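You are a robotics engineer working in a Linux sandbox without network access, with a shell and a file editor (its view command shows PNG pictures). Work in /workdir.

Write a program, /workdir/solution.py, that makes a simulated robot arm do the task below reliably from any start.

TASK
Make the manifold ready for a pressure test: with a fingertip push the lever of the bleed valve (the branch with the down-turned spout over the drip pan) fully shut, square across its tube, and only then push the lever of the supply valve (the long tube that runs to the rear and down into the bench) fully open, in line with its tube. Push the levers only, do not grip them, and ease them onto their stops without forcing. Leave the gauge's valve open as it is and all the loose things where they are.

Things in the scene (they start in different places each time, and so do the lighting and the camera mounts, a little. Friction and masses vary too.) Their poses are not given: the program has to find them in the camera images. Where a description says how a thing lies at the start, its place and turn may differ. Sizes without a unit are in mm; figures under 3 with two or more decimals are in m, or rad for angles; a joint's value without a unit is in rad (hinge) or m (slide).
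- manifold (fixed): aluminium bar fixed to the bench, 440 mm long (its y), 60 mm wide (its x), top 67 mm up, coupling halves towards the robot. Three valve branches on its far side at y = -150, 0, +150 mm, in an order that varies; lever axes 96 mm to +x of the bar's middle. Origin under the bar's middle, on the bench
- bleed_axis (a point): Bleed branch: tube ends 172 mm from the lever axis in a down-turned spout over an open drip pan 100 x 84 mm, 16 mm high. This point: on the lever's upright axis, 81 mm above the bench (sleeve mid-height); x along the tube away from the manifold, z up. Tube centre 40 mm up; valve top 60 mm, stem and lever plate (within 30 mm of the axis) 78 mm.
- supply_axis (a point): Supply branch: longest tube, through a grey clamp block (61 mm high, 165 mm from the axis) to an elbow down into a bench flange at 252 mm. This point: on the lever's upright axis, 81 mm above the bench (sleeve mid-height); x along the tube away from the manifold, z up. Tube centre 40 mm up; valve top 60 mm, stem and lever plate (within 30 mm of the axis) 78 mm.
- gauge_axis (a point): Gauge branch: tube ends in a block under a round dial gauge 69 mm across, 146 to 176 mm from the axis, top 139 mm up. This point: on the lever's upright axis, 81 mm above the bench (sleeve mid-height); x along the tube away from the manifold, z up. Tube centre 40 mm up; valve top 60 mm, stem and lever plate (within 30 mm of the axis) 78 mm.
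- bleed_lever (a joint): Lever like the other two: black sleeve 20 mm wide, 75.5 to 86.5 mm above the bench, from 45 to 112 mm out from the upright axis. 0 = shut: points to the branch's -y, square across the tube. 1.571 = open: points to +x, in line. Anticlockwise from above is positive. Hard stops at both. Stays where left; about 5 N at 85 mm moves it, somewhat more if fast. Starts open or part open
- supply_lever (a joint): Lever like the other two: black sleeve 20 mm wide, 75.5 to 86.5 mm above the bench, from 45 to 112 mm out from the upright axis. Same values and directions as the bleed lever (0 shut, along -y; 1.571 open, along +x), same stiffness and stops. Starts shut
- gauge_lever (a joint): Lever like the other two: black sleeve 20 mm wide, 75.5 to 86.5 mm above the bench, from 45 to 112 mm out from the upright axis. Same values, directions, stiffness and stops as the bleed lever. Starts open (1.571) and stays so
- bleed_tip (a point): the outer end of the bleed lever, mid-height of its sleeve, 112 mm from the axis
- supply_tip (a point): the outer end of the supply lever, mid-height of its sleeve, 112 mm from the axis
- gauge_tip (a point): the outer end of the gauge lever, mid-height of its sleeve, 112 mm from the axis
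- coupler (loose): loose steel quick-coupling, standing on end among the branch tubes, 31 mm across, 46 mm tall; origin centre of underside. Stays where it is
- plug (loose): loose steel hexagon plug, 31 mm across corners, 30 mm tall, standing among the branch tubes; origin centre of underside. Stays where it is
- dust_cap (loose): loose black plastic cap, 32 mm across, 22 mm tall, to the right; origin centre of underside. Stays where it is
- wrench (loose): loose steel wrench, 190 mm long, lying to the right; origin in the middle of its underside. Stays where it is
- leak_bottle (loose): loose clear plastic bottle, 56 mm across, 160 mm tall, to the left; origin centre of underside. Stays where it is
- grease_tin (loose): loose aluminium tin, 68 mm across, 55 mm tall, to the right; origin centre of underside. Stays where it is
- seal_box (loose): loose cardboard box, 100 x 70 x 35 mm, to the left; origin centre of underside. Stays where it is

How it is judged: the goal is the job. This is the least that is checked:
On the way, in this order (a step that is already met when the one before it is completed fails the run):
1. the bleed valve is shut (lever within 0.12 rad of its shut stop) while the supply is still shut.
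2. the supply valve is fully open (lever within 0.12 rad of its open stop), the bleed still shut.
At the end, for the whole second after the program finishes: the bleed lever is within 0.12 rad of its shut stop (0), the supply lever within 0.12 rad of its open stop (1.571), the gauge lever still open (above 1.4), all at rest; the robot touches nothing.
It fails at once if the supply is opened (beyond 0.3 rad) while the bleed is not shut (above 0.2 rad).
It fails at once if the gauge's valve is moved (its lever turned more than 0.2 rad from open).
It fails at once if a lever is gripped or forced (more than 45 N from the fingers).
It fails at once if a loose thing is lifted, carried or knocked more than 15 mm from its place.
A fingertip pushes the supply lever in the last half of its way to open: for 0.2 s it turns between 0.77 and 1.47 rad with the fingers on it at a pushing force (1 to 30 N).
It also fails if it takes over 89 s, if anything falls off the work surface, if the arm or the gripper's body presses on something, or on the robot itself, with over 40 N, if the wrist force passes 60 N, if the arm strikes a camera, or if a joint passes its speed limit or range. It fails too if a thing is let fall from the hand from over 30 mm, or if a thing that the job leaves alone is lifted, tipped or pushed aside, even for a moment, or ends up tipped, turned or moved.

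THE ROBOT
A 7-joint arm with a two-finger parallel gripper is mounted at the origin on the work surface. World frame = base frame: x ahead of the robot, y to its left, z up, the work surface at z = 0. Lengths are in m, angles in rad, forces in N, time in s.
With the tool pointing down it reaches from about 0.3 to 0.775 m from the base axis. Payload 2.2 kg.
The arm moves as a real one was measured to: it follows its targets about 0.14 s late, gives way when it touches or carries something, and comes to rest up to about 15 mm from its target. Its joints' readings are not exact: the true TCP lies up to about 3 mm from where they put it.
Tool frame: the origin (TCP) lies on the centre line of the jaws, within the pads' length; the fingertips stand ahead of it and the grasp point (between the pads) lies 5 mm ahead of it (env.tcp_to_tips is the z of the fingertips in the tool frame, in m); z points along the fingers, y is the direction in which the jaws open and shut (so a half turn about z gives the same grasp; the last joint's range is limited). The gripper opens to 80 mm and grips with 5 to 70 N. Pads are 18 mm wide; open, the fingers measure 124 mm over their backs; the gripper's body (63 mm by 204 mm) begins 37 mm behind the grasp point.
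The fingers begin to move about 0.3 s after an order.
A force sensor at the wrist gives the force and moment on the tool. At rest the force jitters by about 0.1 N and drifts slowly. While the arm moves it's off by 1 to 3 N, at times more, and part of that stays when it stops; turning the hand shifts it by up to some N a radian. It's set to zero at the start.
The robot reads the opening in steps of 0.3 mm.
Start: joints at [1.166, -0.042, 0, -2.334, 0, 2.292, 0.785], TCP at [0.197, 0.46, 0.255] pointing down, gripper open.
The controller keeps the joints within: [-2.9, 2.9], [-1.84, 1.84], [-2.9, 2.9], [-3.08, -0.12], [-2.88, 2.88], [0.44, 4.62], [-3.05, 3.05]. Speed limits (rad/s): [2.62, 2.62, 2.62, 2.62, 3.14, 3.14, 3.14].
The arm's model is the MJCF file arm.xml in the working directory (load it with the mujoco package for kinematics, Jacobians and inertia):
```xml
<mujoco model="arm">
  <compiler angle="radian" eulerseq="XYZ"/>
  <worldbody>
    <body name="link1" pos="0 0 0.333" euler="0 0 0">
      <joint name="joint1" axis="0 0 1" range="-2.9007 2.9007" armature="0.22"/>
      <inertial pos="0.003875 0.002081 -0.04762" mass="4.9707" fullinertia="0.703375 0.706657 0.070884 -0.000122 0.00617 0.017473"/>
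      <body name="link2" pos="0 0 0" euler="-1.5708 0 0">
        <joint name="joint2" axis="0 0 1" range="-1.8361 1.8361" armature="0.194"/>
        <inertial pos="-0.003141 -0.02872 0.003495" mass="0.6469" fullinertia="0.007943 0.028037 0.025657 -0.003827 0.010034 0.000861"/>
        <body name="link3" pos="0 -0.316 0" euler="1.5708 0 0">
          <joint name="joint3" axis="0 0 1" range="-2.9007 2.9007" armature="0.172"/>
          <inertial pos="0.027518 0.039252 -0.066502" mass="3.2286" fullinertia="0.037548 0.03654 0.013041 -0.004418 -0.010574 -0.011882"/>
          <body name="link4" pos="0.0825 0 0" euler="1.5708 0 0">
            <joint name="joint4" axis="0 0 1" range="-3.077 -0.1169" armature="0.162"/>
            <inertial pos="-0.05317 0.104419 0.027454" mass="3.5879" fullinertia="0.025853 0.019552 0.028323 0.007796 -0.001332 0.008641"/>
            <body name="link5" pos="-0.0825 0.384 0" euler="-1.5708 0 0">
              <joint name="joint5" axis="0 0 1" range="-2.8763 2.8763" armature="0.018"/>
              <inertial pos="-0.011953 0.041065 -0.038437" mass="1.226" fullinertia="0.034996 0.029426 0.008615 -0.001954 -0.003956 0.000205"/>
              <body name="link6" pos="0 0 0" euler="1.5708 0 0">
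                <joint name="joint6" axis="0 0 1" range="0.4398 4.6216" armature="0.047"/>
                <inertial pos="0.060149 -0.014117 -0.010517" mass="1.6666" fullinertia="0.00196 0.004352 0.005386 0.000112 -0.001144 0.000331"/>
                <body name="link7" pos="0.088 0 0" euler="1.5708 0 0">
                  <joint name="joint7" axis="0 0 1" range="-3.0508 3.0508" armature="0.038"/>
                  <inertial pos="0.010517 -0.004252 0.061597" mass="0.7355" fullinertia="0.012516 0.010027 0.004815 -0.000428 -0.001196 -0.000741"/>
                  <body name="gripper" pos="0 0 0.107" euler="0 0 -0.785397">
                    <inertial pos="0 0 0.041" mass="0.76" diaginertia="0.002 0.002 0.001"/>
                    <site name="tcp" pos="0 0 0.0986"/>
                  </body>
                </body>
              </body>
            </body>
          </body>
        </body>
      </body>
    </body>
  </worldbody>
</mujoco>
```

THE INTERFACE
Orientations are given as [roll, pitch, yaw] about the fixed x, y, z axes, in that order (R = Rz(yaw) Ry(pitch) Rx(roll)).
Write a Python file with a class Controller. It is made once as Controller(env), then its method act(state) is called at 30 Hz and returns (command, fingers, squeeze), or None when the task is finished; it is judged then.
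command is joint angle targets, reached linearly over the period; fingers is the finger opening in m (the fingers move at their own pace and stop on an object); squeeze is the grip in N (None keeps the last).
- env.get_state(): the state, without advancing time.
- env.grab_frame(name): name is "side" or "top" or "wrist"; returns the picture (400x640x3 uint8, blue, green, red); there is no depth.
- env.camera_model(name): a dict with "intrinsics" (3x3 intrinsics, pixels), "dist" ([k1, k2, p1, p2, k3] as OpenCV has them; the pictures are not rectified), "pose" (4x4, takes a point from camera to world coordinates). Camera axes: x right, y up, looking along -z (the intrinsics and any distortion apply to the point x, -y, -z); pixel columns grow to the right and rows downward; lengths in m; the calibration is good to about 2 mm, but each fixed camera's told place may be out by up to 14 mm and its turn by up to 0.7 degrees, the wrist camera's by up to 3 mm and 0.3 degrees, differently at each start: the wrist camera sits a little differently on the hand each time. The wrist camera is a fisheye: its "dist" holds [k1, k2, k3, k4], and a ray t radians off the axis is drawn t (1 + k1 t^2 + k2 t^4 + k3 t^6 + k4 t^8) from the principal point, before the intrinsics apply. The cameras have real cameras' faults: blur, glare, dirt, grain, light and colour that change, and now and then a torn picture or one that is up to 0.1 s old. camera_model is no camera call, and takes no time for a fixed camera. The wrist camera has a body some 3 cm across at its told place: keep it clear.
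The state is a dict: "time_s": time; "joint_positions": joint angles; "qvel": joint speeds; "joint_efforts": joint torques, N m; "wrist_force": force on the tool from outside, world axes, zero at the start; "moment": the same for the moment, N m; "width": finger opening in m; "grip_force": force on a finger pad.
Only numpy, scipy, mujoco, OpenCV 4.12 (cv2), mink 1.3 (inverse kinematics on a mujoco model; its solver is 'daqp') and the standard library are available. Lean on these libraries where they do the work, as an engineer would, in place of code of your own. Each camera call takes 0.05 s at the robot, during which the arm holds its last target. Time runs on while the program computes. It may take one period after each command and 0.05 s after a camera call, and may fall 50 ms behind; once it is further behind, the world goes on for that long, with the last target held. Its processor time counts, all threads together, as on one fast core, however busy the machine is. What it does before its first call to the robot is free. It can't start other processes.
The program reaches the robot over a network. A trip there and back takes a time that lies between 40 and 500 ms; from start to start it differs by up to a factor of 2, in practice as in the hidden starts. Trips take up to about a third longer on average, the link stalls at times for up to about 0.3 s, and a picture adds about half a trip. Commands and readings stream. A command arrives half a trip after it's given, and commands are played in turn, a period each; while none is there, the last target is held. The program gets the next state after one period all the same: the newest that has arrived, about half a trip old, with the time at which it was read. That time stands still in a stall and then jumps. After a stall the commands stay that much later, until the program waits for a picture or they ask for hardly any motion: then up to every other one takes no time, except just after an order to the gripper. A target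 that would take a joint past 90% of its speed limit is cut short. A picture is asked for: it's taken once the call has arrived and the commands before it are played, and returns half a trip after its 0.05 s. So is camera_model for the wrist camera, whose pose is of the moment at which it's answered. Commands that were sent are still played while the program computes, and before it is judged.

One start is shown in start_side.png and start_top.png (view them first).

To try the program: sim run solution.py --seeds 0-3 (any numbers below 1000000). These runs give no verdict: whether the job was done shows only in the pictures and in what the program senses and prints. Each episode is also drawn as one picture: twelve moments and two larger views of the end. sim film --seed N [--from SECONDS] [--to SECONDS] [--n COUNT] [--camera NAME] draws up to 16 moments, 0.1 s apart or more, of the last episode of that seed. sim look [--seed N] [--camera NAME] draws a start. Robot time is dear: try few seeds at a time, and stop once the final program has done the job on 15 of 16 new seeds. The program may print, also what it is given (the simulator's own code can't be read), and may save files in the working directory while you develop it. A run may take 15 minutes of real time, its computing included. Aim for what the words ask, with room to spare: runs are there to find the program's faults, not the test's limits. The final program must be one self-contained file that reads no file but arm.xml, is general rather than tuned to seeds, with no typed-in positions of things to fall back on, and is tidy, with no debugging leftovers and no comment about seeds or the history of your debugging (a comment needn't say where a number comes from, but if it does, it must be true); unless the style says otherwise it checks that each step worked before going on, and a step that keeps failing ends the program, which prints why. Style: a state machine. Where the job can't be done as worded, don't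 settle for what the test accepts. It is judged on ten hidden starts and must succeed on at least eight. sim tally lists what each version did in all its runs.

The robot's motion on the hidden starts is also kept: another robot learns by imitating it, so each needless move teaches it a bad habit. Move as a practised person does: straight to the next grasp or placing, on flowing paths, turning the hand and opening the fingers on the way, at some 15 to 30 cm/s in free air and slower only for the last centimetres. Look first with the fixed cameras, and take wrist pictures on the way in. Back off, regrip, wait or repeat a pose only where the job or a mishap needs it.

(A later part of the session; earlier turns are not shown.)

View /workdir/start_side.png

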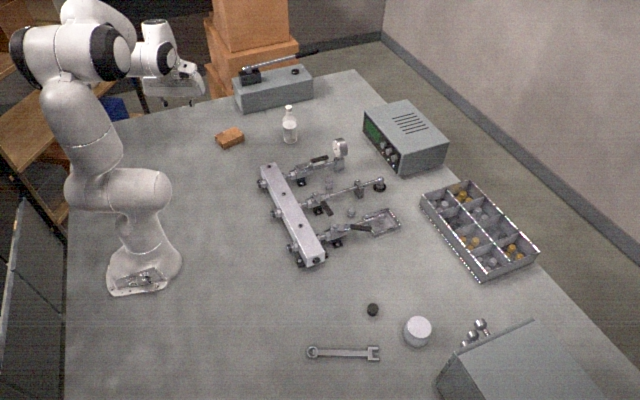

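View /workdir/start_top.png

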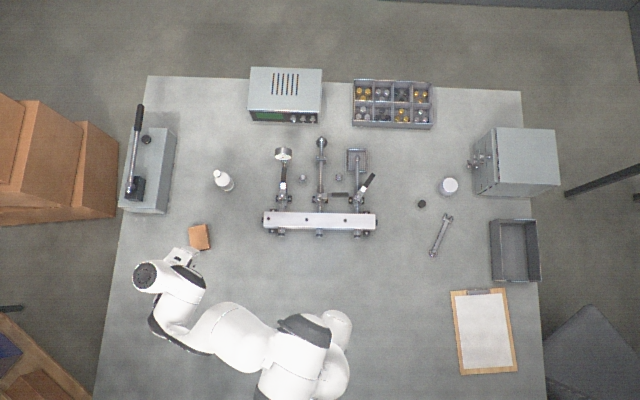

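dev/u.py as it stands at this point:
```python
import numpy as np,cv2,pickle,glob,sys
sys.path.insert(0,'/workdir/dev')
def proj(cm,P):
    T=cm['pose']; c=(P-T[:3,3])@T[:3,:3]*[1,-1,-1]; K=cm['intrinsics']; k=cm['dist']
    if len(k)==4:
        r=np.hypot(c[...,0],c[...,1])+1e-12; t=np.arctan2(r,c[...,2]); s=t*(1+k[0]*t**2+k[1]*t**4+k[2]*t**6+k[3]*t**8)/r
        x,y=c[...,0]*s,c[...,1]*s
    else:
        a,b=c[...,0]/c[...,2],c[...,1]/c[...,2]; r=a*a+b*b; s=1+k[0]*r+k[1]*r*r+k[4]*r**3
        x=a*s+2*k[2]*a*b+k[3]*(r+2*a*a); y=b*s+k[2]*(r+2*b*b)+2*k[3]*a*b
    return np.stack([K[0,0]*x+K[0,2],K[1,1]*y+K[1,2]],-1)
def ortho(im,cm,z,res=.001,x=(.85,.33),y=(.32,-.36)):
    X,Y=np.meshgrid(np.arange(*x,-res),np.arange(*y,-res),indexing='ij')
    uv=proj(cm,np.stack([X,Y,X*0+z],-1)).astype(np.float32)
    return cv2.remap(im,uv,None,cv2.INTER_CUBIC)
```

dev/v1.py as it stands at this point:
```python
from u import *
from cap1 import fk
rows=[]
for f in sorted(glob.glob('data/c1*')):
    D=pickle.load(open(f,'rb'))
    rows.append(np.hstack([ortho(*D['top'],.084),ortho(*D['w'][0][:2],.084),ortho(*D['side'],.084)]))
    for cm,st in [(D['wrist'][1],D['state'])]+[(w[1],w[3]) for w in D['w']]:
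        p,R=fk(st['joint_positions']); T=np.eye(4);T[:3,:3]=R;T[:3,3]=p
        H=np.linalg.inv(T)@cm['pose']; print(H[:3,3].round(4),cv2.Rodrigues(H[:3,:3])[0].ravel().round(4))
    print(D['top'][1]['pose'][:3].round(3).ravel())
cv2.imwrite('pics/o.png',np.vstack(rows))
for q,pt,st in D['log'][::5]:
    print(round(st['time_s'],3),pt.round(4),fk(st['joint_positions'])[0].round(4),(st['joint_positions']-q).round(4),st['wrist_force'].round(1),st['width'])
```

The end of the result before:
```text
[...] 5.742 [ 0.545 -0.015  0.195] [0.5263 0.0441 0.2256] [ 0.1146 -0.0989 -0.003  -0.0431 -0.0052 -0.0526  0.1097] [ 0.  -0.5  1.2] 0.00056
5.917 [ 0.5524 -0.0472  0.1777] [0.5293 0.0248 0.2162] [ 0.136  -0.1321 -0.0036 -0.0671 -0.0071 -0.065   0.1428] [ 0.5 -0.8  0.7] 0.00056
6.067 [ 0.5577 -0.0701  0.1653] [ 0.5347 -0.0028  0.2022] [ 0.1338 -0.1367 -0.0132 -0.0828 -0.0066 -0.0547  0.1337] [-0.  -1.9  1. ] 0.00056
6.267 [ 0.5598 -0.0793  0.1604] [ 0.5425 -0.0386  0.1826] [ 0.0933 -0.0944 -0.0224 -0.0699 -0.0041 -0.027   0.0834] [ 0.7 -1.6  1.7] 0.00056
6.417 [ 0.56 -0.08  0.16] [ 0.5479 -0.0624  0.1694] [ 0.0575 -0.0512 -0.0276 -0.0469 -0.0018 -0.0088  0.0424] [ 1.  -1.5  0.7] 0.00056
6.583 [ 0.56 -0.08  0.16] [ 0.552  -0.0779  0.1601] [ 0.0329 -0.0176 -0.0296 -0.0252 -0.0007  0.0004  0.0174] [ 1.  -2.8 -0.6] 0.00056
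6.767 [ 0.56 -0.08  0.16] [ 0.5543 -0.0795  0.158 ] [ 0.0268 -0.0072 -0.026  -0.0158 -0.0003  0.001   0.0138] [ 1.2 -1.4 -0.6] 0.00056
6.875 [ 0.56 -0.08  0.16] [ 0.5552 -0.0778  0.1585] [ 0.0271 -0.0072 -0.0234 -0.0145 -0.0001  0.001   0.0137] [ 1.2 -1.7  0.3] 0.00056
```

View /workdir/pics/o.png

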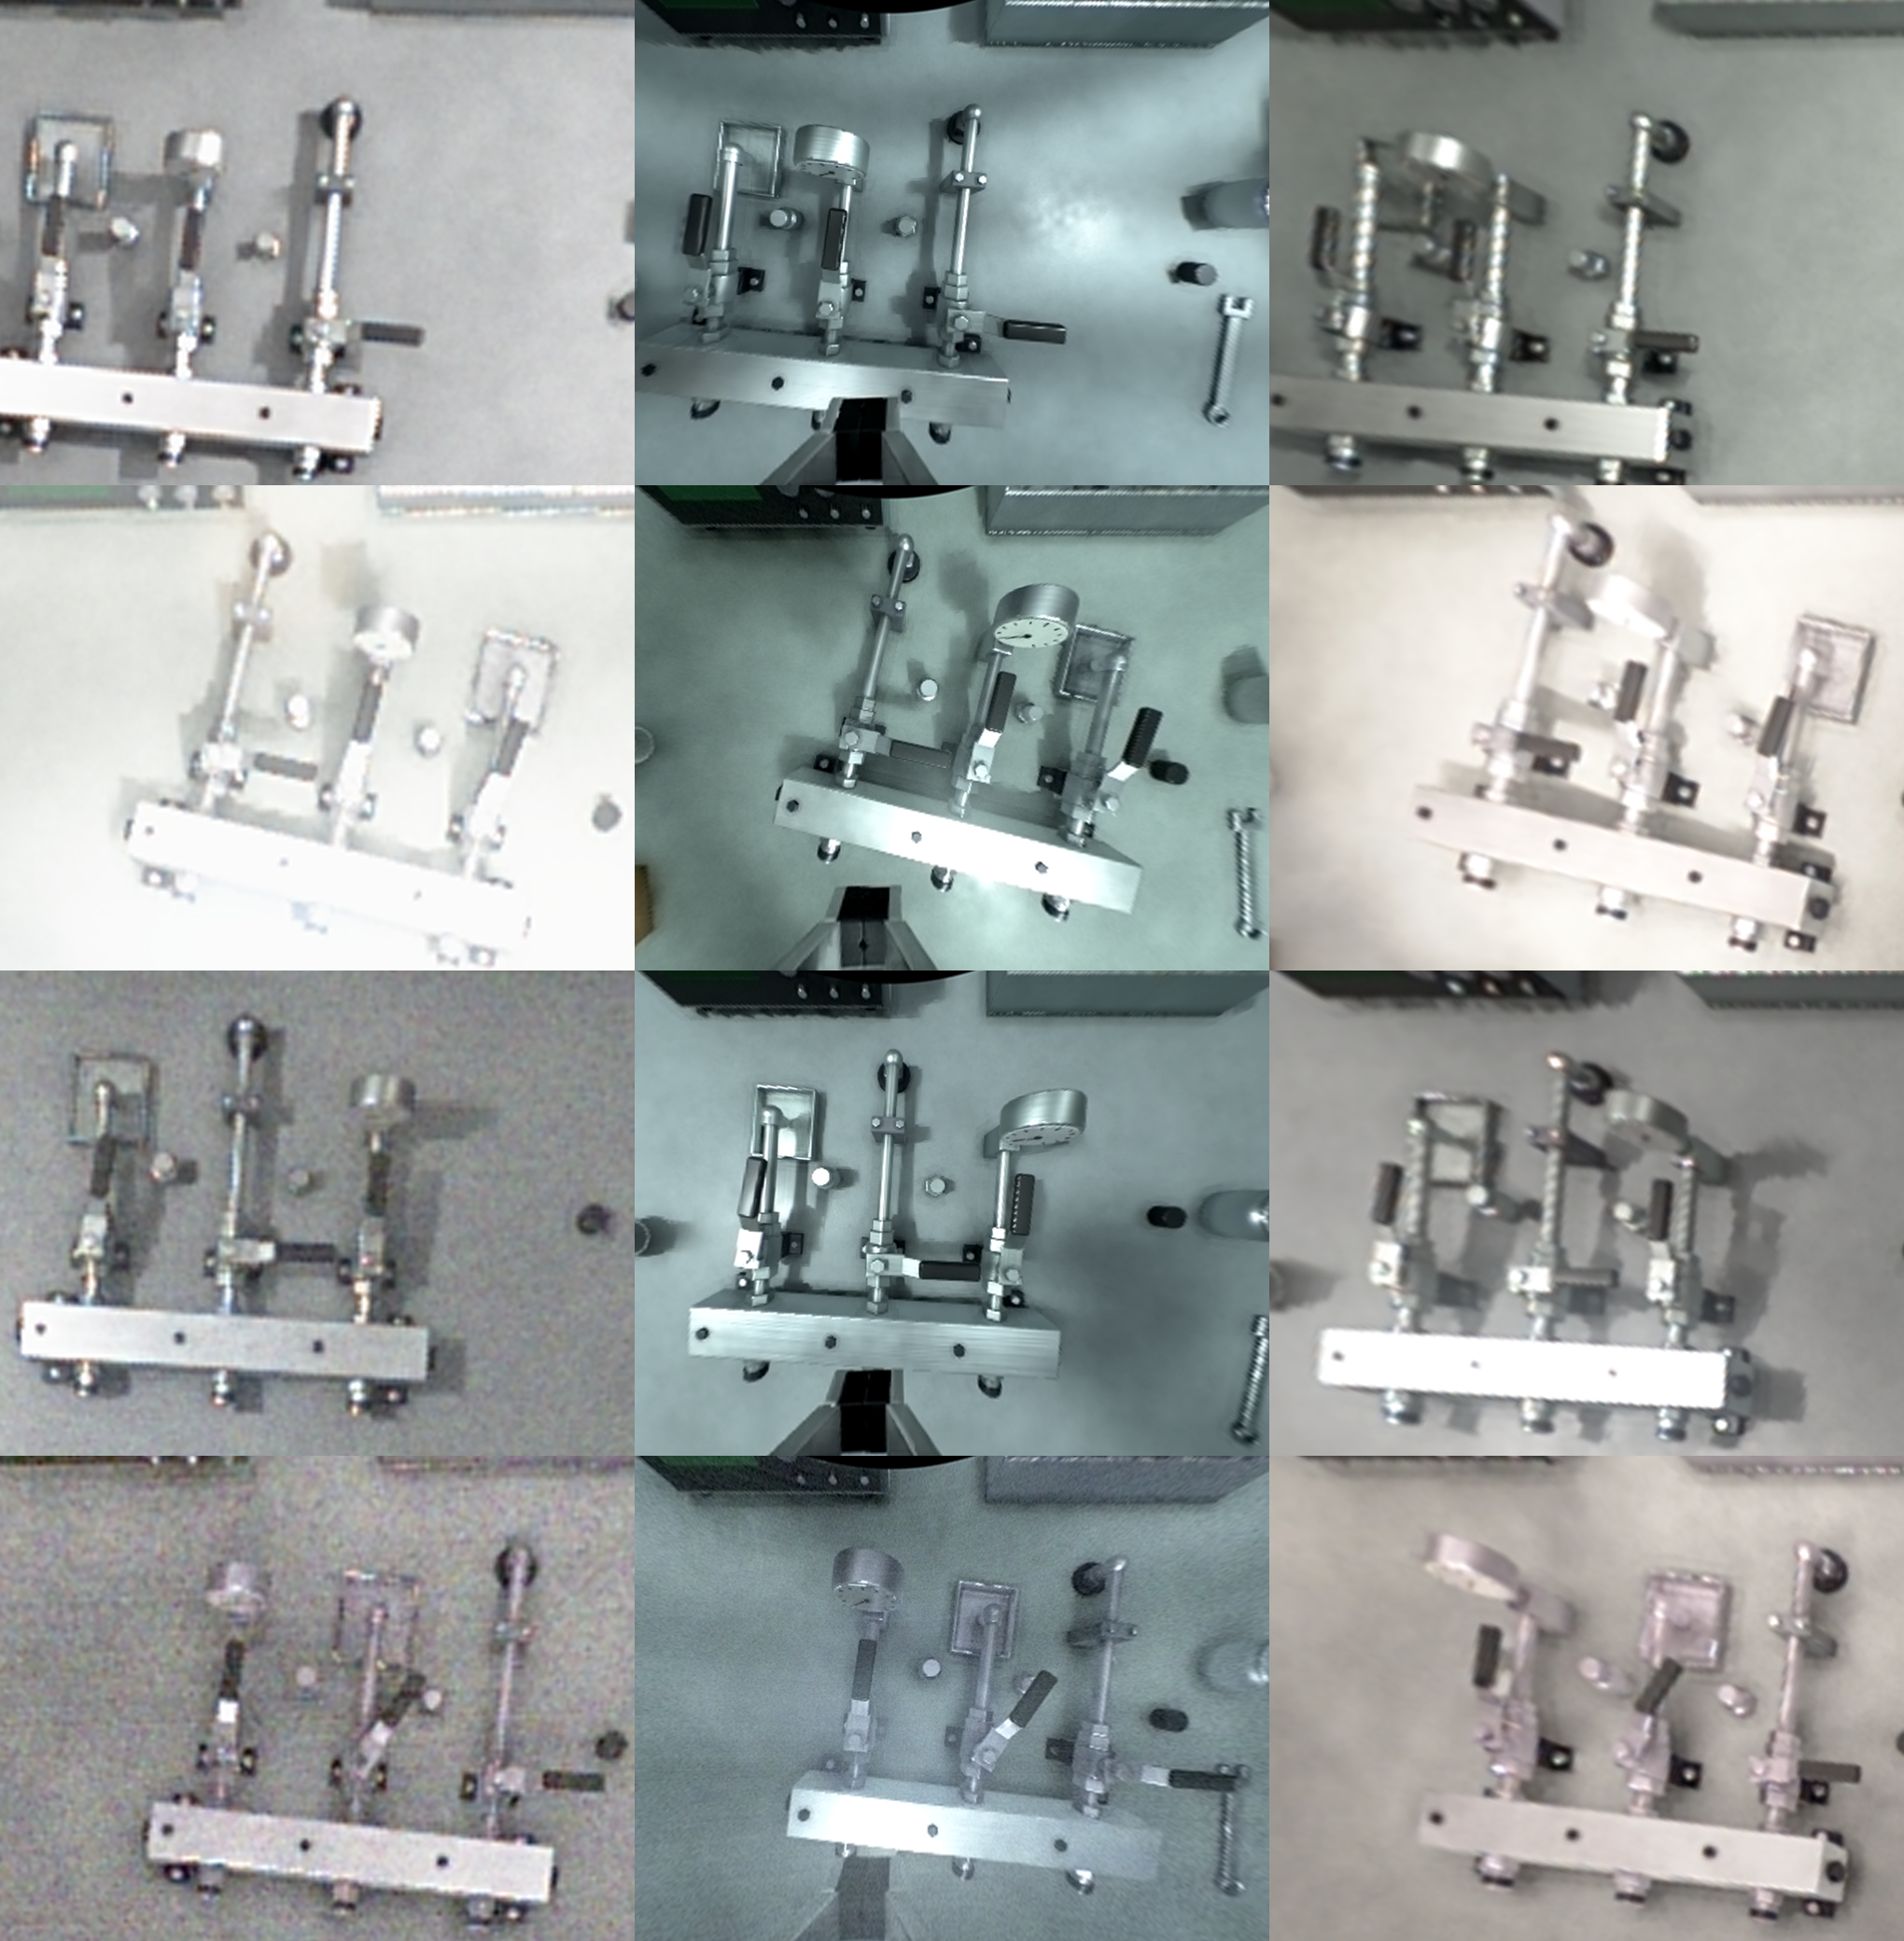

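```bash
cd /workdir; cat > dev/vision.py <<'E'
import itertools
from dataclasses import dataclass

import cv2
import mujoco
import numpy as np
from scipy.interpolate import BSpline
from scipy.spatial.transform import Rotation

# ---------------------------------------------------------------- the manifold
# Manifold frame: origin under the bar's middle, x along the tubes, z up.
BAR_HALF = (0.030, 0.220)
BAR_TOP = 0.067
BAR_SCREWS_Y = (0.200, 0.050, -0.100)
AXIS_X = 0.096
BRANCH_Y = (-0.150, 0.0, 0.150)
SLEEVE_SPAN = (0.045, 0.112)
SLEEVE_HALF = 0.010
SLEEVE_Z = (0.0765, 0.0855)     # where its rounded sides make the outline
SHUT, OPEN = 0.0, np.pi / 2
BRANCHES = ("bleed", "supply", "gauge")


@dataclass
class Manifold:
    """What is known of the manifold."""
    pose: np.ndarray    # x, y, z, yaw
    branch_y: dict      # branch name -> y in the manifold frame
    angle: dict         # branch name -> lever angle
    quality: float      # how well the model's edges match the picture, up to 1
    margin: float       # lead of this branch order over the next best

    def axis(self, name):
        return np.array([AXIS_X, self.branch_y[name], 0.0])


def place(pose, points):
    """Manifold-frame points (n, 3) in the world, for one pose or many (..., 4)."""
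    x, y, z, yaw = np.moveaxis(np.asarray(pose)[..., None], -2, 0)
    px, py, pz = np.asarray(points).T
    c, s = np.cos(yaw), np.sin(yaw)
    return np.stack([x + c * px - s * py, y + s * px + c * py, z + pz], axis=-1)


def unplace(pose, point):
    """A world point in the manifold frame."""
    return Rotation.from_euler("z", -pose[3]).apply(point - pose[:3])


def lever_axes(angle):
    """Unit vectors along a lever and across it (towards open), manifold frame."""
    c, s = np.cos(angle), np.sin(angle)
    return np.array([s, -c, 0.0]), np.array([c, s, 0.0])


# An edge model is an array of rows: point (3), tangent (3), and a flag that is 1
# if the edge is known to be darker on its left, seen from above.
def line(a, b, dark=False, spacing=0.008):
    a, b = np.array(a, float), np.array(b, float)
    length = np.linalg.norm(b - a)
    n = max(2, round(length / spacing))
    points = a + np.outer((np.arange(n) + 0.5) / n, b - a)
    return np.c_[points, np.tile((b - a) / length, (n, 1)), np.full(n, dark)]


def rectangle(x0, x1, y0, y1, z, spacing=0.008):
    corners = [(x0, y0, z), (x1, y0, z), (x1, y1, z), (x0, y1, z)]
    return np.vstack([line(corners[i - 1], corners[i], spacing=spacing) for i in range(4)])


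def arc(centre, radius, u, v, angles, dark=False):
    c, s = np.cos(angles)[:, None], np.sin(angles)[:, None]
    return np.c_[centre + radius * (c * u + s * v), c * v - s * u, np.full(len(c), dark)]


X, Y, Z = np.eye(3)


def dark_disc(centre, radius, n):
    return arc(np.array(centre), radius, X, Y, np.arange(n) * 2 * np.pi / n, dark=True)


def bar_edges():
    hx, hy = BAR_HALF
    screws = [dark_disc((0, y, BAR_TOP), 0.006, 6) for y in BAR_SCREWS_Y]
    return np.vstack([rectangle(-hx, hx, -hy, hy, BAR_TOP, spacing=0.014), *screws])


def sleeve_edges(y, angle, eye):
    """Outline of a lever's black sleeve as seen from the point `eye`."""
    along, across = lever_axes(angle)
    (r0, r1), w = SLEEVE_SPAN, SLEEVE_HALF
    corners = [np.array([AXIS_X, y, 0]) + r * along + s * across
               for r, s in ((r0, -w), (r1, -w), (r1, w), (r0, w))]
    edges = np.vstack([line(corners[i - 1], corners[i], True, 0.006) for i in range(4)])
    outward = np.c_[edges[:, 4], -edges[:, 3]]
    facing = np.sum((eye[:2] - edges[:, :2]) * outward, axis=1) > 0
    edges[:, 2] = np.where(facing, *SLEEVE_Z)
    return edges


def fitting_edges(name, y, eye):
    """The edges that tell a branch from the other two: pan, flange and tube, or dial."""
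    if name == "bleed":
        return rectangle(AXIS_X + 0.117, AXIS_X + 0.215, y - 0.041, y + 0.041, 0.016)
    if name == "supply":
        return np.vstack([dark_disc((AXIS_X + 0.252, y, 0.004), 0.022, 16),
                          *cylinder_sides(AXIS_X + 0.180, AXIS_X + 0.250, y, 0.040, 0.008, eye)])
    ends, height, radius = (AXIS_X + 0.146, AXIS_X + 0.176), 0.1045, 0.0345
    facing = np.arctan2(eye[2] - height, eye[1] - y) + np.linspace(-1.3, 1.3, 14)
    rims = [arc(np.array([x, y, height]), radius, Y, Z, facing) for x in ends]
    return np.vstack([*rims, *cylinder_sides(*ends, y, height, radius, eye)])


def cylinder_sides(x0, x1, y, z, radius, eye):
    """The two straight outlines of a cylinder lying along x."""
    side = np.cross(X, eye - (x0, y, z))
    side *= radius / np.linalg.norm(side)
    return [line((x0, y, z) + s, (x1, y, z) + s) for s in (side, -side)]


# ---------------------------------------------------------------- vision
def project(camera, points):
    """Pixels of world points of any shape (..., 3)."""
    pose, k, matrix = camera["pose"], camera["dist"], camera["intrinsics"]
    local = (points - pose[:3, 3]) @ (pose[:3, :3] * (1, -1, -1))
    x, y, z = np.moveaxis(local, -1, 0)
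    if len(k) == 4:
        r = np.sqrt(x * x + y * y) + 1e-9
        t = np.arctan2(r, z)
        scale = t * np.polyval([*k[::-1], 1], t * t) / r
        x, y = x * scale, y * scale
    else:
        x, y = x / z, y / z
        r2 = x * x + y * y
        scale = np.polyval([k[4], k[1], k[0], 1], r2)
        x, y = (x * scale + 2 * k[2] * x * y + k[3] * (r2 + 2 * x * x),
                y * scale + 2 * k[3] * x * y + k[2] * (r2 + 2 * y * y))
    return np.stack([matrix[0, 0] * x + matrix[0, 2], matrix[1, 1] * y + matrix[1, 2]], axis=-1)


def edge_field(grey):
    """Gradient direction and its double angle, faded where the gradient is as weak as grain."""
    smooth = cv2.GaussianBlur(grey, (0, 0), 0.8)
    gx, gy = cv2.Sobel(smooth, -1, 1, 0), cv2.Sobel(smooth, -1, 0, 1)
    power = gx * gx + gy * gy
    norm = np.sqrt(power + 4 * np.median(power[::4, ::4]) + 150)
    gx, gy = gx / norm, gy / norm
    return cv2.merge([gx, gy, gx * gx - gy * gy, 2 * gx * gy])


class View:
    """A calibrated picture against which edge models are scored."""

    def __init__(self, picture, camera):
        self.camera = camera
        self.grey = cv2.cvtColor(picture, cv2.COLOR_BGR2GRAY).astype(np.float32)
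        self.sharp = edge_field(self.grey)
        self.soft = cv2.GaussianBlur(self.sharp, (0, 0), 1.2)

    def eye(self, pose):
        return unplace(pose, self.camera["pose"][:3, 3])

    def match(self, poses, edges, field):
        """Agreement (-1 to 1) of each edge point with the picture, for each of some like poses."""
        poses = np.atleast_2d(poses)
        pixels = project(self.camera, place(poses, edges[:, :3])).astype(np.float32)
        tangent = project(self.camera, place(poses[0], edges[:, :3] + 0.002 * edges[:, 3:6]))
        tangent -= pixels[0]
        tx, ty = tangent.T / np.linalg.norm(tangent, axis=1)
        dark = edges[:, 6]
        wanted = np.c_[-ty * dark, tx * dark, (ty * ty - tx * tx) * (1 - dark), -2 * tx * ty * (1 - dark)]
        return np.einsum("hnc,nc->hn", cv2.remap(field, pixels, None, cv2.INTER_LINEAR), wanted)

    def best_of(self, pose, offsets, edges, field):
        """The best-matching pose on a grid of offsets (one list per coordinate) around `pose`."""
        poses = pose + np.array(list(itertools.product(*offsets)))
        return poses[self.match(poses, edges, field).mean(axis=1).argmax()]

    def polish(self, pose, edges, steps, free_height):
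        for step in steps:
            d = np.array([0, -step, step])
            pose = self.best_of(pose, (d, d, d if free_height else [0], 4 * d), edges, self.sharp)
        return pose

    def lever_angle(self, pose, y):
        """A lever's angle and how well its sleeve matches there."""
        edges = sleeve_edges(y, OPEN, self.eye(pose))
        angles = np.arange(SHUT - 0.06, OPEN + 0.07, 0.02)
        eye = self.eye(pose)
        edges = np.vstack([sleeve_edges(y, a, eye) for a in angles])
        scores = self.match(pose, edges, self.sharp).reshape(len(angles), -1).mean(axis=1)
        return np.clip(angles[scores.argmax()], SHUT, OPEN), scores.max()

    def read(self, pose):
        """Tell the branches apart and read the levers, given the pose."""
        eye = self.eye(pose)
        evidence = {(name, y): self.match(pose, fitting_edges(name, y, eye), self.soft).mean()
                    for name in BRANCHES for y in BRANCH_Y}
        orders = sorted(((sum(evidence[pair] for pair in zip(BRANCHES, ys)), ys)
                         for ys in itertools.permutations(BRANCH_Y)), reverse=True)
        branch_y = dict(zip(BRANCHES, orders[0][1]))
        levers = {name: self.lever_angle(pose, y) for name, y in branch_y.items()}
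        parts = [self.match(pose, bar_edges(), self.sharp).mean(), *(s for _, s in levers.values())]
        return Manifold(pose, branch_y, {name: a for name, (a, _) in levers.items()},
                        np.mean(parts), orders[0][0] - orders[1][0])

    def model(self, seen):
        eye = self.eye(seen.pose)
        return np.vstack([bar_edges(),
                          *(sleeve_edges(y, seen.angle[name], eye) for name, y in seen.branch_y.items()),
                          *(fitting_edges(name, y, eye)[::2] for name, y in seen.branch_y.items())])

    def bar_candidates(self, count=3, cell=0.004):
        """Poses of the things within the arm's reach that look most like the bar."""
        hx, hy = (round(h / cell) for h in BAR_HALF)
        u, v = np.meshgrid(np.arange(0.15, 0.80, cell), np.arange(-0.6, 0.6, cell), indexing="ij")
        plane = np.stack([u, v, np.full_like(u, BAR_TOP)], axis=-1)
        plan = cv2.remap(self.grey, project(self.camera, plane).astype(np.float32), None, cv2.INTER_LINEAR)
        field = cv2.GaussianBlur(edge_field(plan)[..., 2:], (0, 0), 0.7)
        found = []
        middle = (plan.shape[1] / 2, plan.shape[0] / 2)
        for yaw in np.arange(-0.6, 0.61, 0.03):
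            turn = cv2.getRotationMatrix2D(middle, -np.degrees(yaw), 1)
            lengthwise = cv2.warpAffine(field @ np.float32([-np.cos(2 * yaw), np.sin(2 * yaw)]), turn, plan.shape[::-1])
            sides, ends = cv2.blur(lengthwise, (2 * hy + 1, 1)), cv2.blur(-lengthwise, (1, 2 * hx - 3))
            score = (np.minimum(np.roll(sides, hx, 0), np.roll(sides, -hx, 0))
                     + 0.25 * (np.roll(ends, hy, 1) + np.roll(ends, -hy, 1)))
            _, best, _, pixel = cv2.minMaxLoc(score)
            col, row = cv2.invertAffineTransform(turn) @ (*pixel, 1)
            found.append((best, u[0, 0] + row * cell, v[0, 0] + col * cell, 0.0, yaw))
        return np.array(sorted(found, reverse=True))[:count, 1:]

    def find(self):
        """Find the manifold with no idea of where it is."""
        bar = bar_edges()
        seen = max((self.read(self.polish(pose, bar, (0.004, 0.002, 0.002), False))
                    for pose in self.bar_candidates()), key=lambda m: m.quality)
        return self.read(self.polish(seen.pose, self.model(seen), (0.002, 0.001), False))

    def refine(self, rough):
        """Fit the manifold near an earlier estimate."""
        shifts = np.arange(-0.036, 0.037, 0.004)
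        pose = self.best_of(rough.pose, (shifts, shifts, [0], [0]), self.model(rough), self.soft)
        seen = self.read(self.polish(pose, self.model(rough), (0.002, 0.002), False))
        return self.read(self.polish(seen.pose, self.model(seen), (0.002, 0.001, 0.001, 0.0005), True))
E
cat > dev/t1.py <<'E'
from u import *
import time
from vision import *
def show(v,im,m,draw=True):
    U,V=np.meshgrid(np.arange(.40,-.07,-.001),np.arange(.28,-.28,-.001),indexing='ij')
    P=place(m.pose,np.c_[U.ravel(),V.ravel(),U.ravel()*0+.067]).reshape(*U.shape,3)
    o=cv2.remap(im,project(v.camera,P).astype(np.float32),None,cv2.INTER_CUBIC)
    eye=v.eye(m.pose); E=np.vstack([v.model(m)]+[fitting_edges(n,y,eye) for n,y in m.branch_y.items()])[:,:3]
    E=eye+(E-eye)*((.067-eye[2])/(E[:,2]-eye[2]))[:,None]
    for p in E: cv2.circle(o,(round((.28-p[1])*1000),round((.4-p[0])*1000)),1,(0,0,255),-1)
    return o
def s(m): return f"{m.pose.round(4)} { {k:(m.branch_y[k],round(float(m.angle[k]),2)) for k in BRANCHES} } q{m.quality:.2f} m{m.margin:.2f}"
if __name__=='__main__':
  cv2.setNumThreads(1); rows=[]
  for f in sorted(glob.glob('data/c1*')):
    D=pickle.load(open(f,'rb'))
    t=time.time(); v=View(*D['top']); m=v.find(); print('top',s(m),time.time()-t)
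    t=time.time(); v2=View(*D['side']); m2=v2.find(); print('sid',s(m2),time.time()-t)
    r=[show(v,D['top'][0],m)]
    for w in D['w']:
        t=time.time(); v2=View(*w[:2]); m2=v2.refine(m); print('wri',s(m2),time.time()-t); r.append(show(v2,w[0],m2))
    rows.append(np.hstack(r))
  cv2.imwrite('pics/o.png',np.vstack(rows))
E
OMP_NUM_THREADS=1 python dev/t1.py
```

View /workdir/pics/o.png

```text
top [ 0.4198  0.1358  0.     -0.106 ] {'bleed': (0.15, 1.54), 'supply': (-0.15, 0.02), 'gauge': (0.0, 1.52)} q0.87 m0.61 0.3226015567779541
sid [ 0.4096  0.1325  0.     -0.092 ] {'bleed': (0.15, 1.56), 'supply': (-0.15, 0.0), 'gauge': (0.0, 1.54)} q0.79 m0.22 0.29396843910217285
wri [ 0.4203  0.1308 -0.0045 -0.108 ] {'bleed': (0.15, 1.56), 'supply': (-0.15, 0.02), 'gauge': (0.0, 1.54)} q0.87 m0.80 0.10957860946655273
wri [ 0.4218  0.1308 -0.001  -0.11  ] {'bleed': (0.15, 1.56), 'supply': (-0.15, 0.04), 'gauge': (0.0, 1.54)} q0.70 m0.71 0.10294866561889648
top [ 0.4355 -0.0325  0.     -0.24  ] {'bleed': (-0.15, 1.48), 'supply': (0.15, 0.06), 'gauge': (0.0, 1.57)} q0.82 m0.32 0.1980428695678711
sid [ 0.4595 -0.0252  0.     -0.23  ] {'bleed': (-0.15, 1.46), 'supply': (0.15, 0.04), 'gauge': (0.0, 1.57)} q0.81 m0.58 0.23932719230651855
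wri [ 0.45   -0.0335 -0.0045 -0.248 ] {'bleed': (-0.15, 1.48), 'supply': (0.15, 0.0), 'gauge': (0.0, 1.57)} q0.80 m0.87 0.11671710014343262
wri [ 0.4525 -0.03   -0.0045 -0.25  ] {'bleed': (-0.15, 1.42), 'supply': (0.15, 0.0), 'gauge': (0.0, 1.56)} q0.75 m0.60 0.11877751350402832
top [ 0.4564  0.0796  0.     -0.062 ] {'bleed': (0.15, 1.48), 'supply': (0.0, 0.04), 'gauge': (-0.15, 1.54)} q0.87 m0.36 0.235945463180542
sid [ 0.4296  0.0656  0.     -0.062 ] {'bleed': (0.15, 1.46), 'supply': (0.0, 0.2), 'gauge': (-0.15, 1.52)} q0.81 m0.87 0.19220280647277832
wri [ 0.4359  0.0671 -0.003  -0.068 ] {'bleed': (0.15, 1.5), 'supply': (0.0, 0.0), 'gauge': (-0.15, 1.56)} q0.83 m1.19 0.10309648513793945
wri [ 0.4349  0.0681 -0.002  -0.068 ] {'bleed': (0.15, 1.44), 'supply': (0.0, 0.02), 'gauge': (-0.15, 1.54)} q0.72 m0.88 0.1009986400604248
top [ 0.4291 -0.0565  0.     -0.112 ] {'bleed': (0.0, 1.08), 'supply': (-0.15, 0.04), 'gauge': (0.15, 1.56)} q0.87 m0.34 0.1990821361541748
sid [ 0.4419 -0.0391  0.     -0.124 ] {'bleed': (0.0, 1.1), 'supply': (-0.15, 0.02), 'gauge': (0.15, 1.57)} q0.83 m0.59 0.19693899154663086
wri [ 0.4306 -0.053  -0.0015 -0.116 ] {'bleed': (0.0, 1.08), 'supply': (-0.15, 0.02), 'gauge': (0.15, 1.56)} q0.86 m0.78 0.10126161575317383
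wri [ 0.4311 -0.05   -0.0015 -0.118 ] {'bleed': (0.0, 1.06), 'supply': (-0.15, 0.02), 'gauge': (0.15, 1.56)} q0.70 m0.74 0.11006474494934082
```

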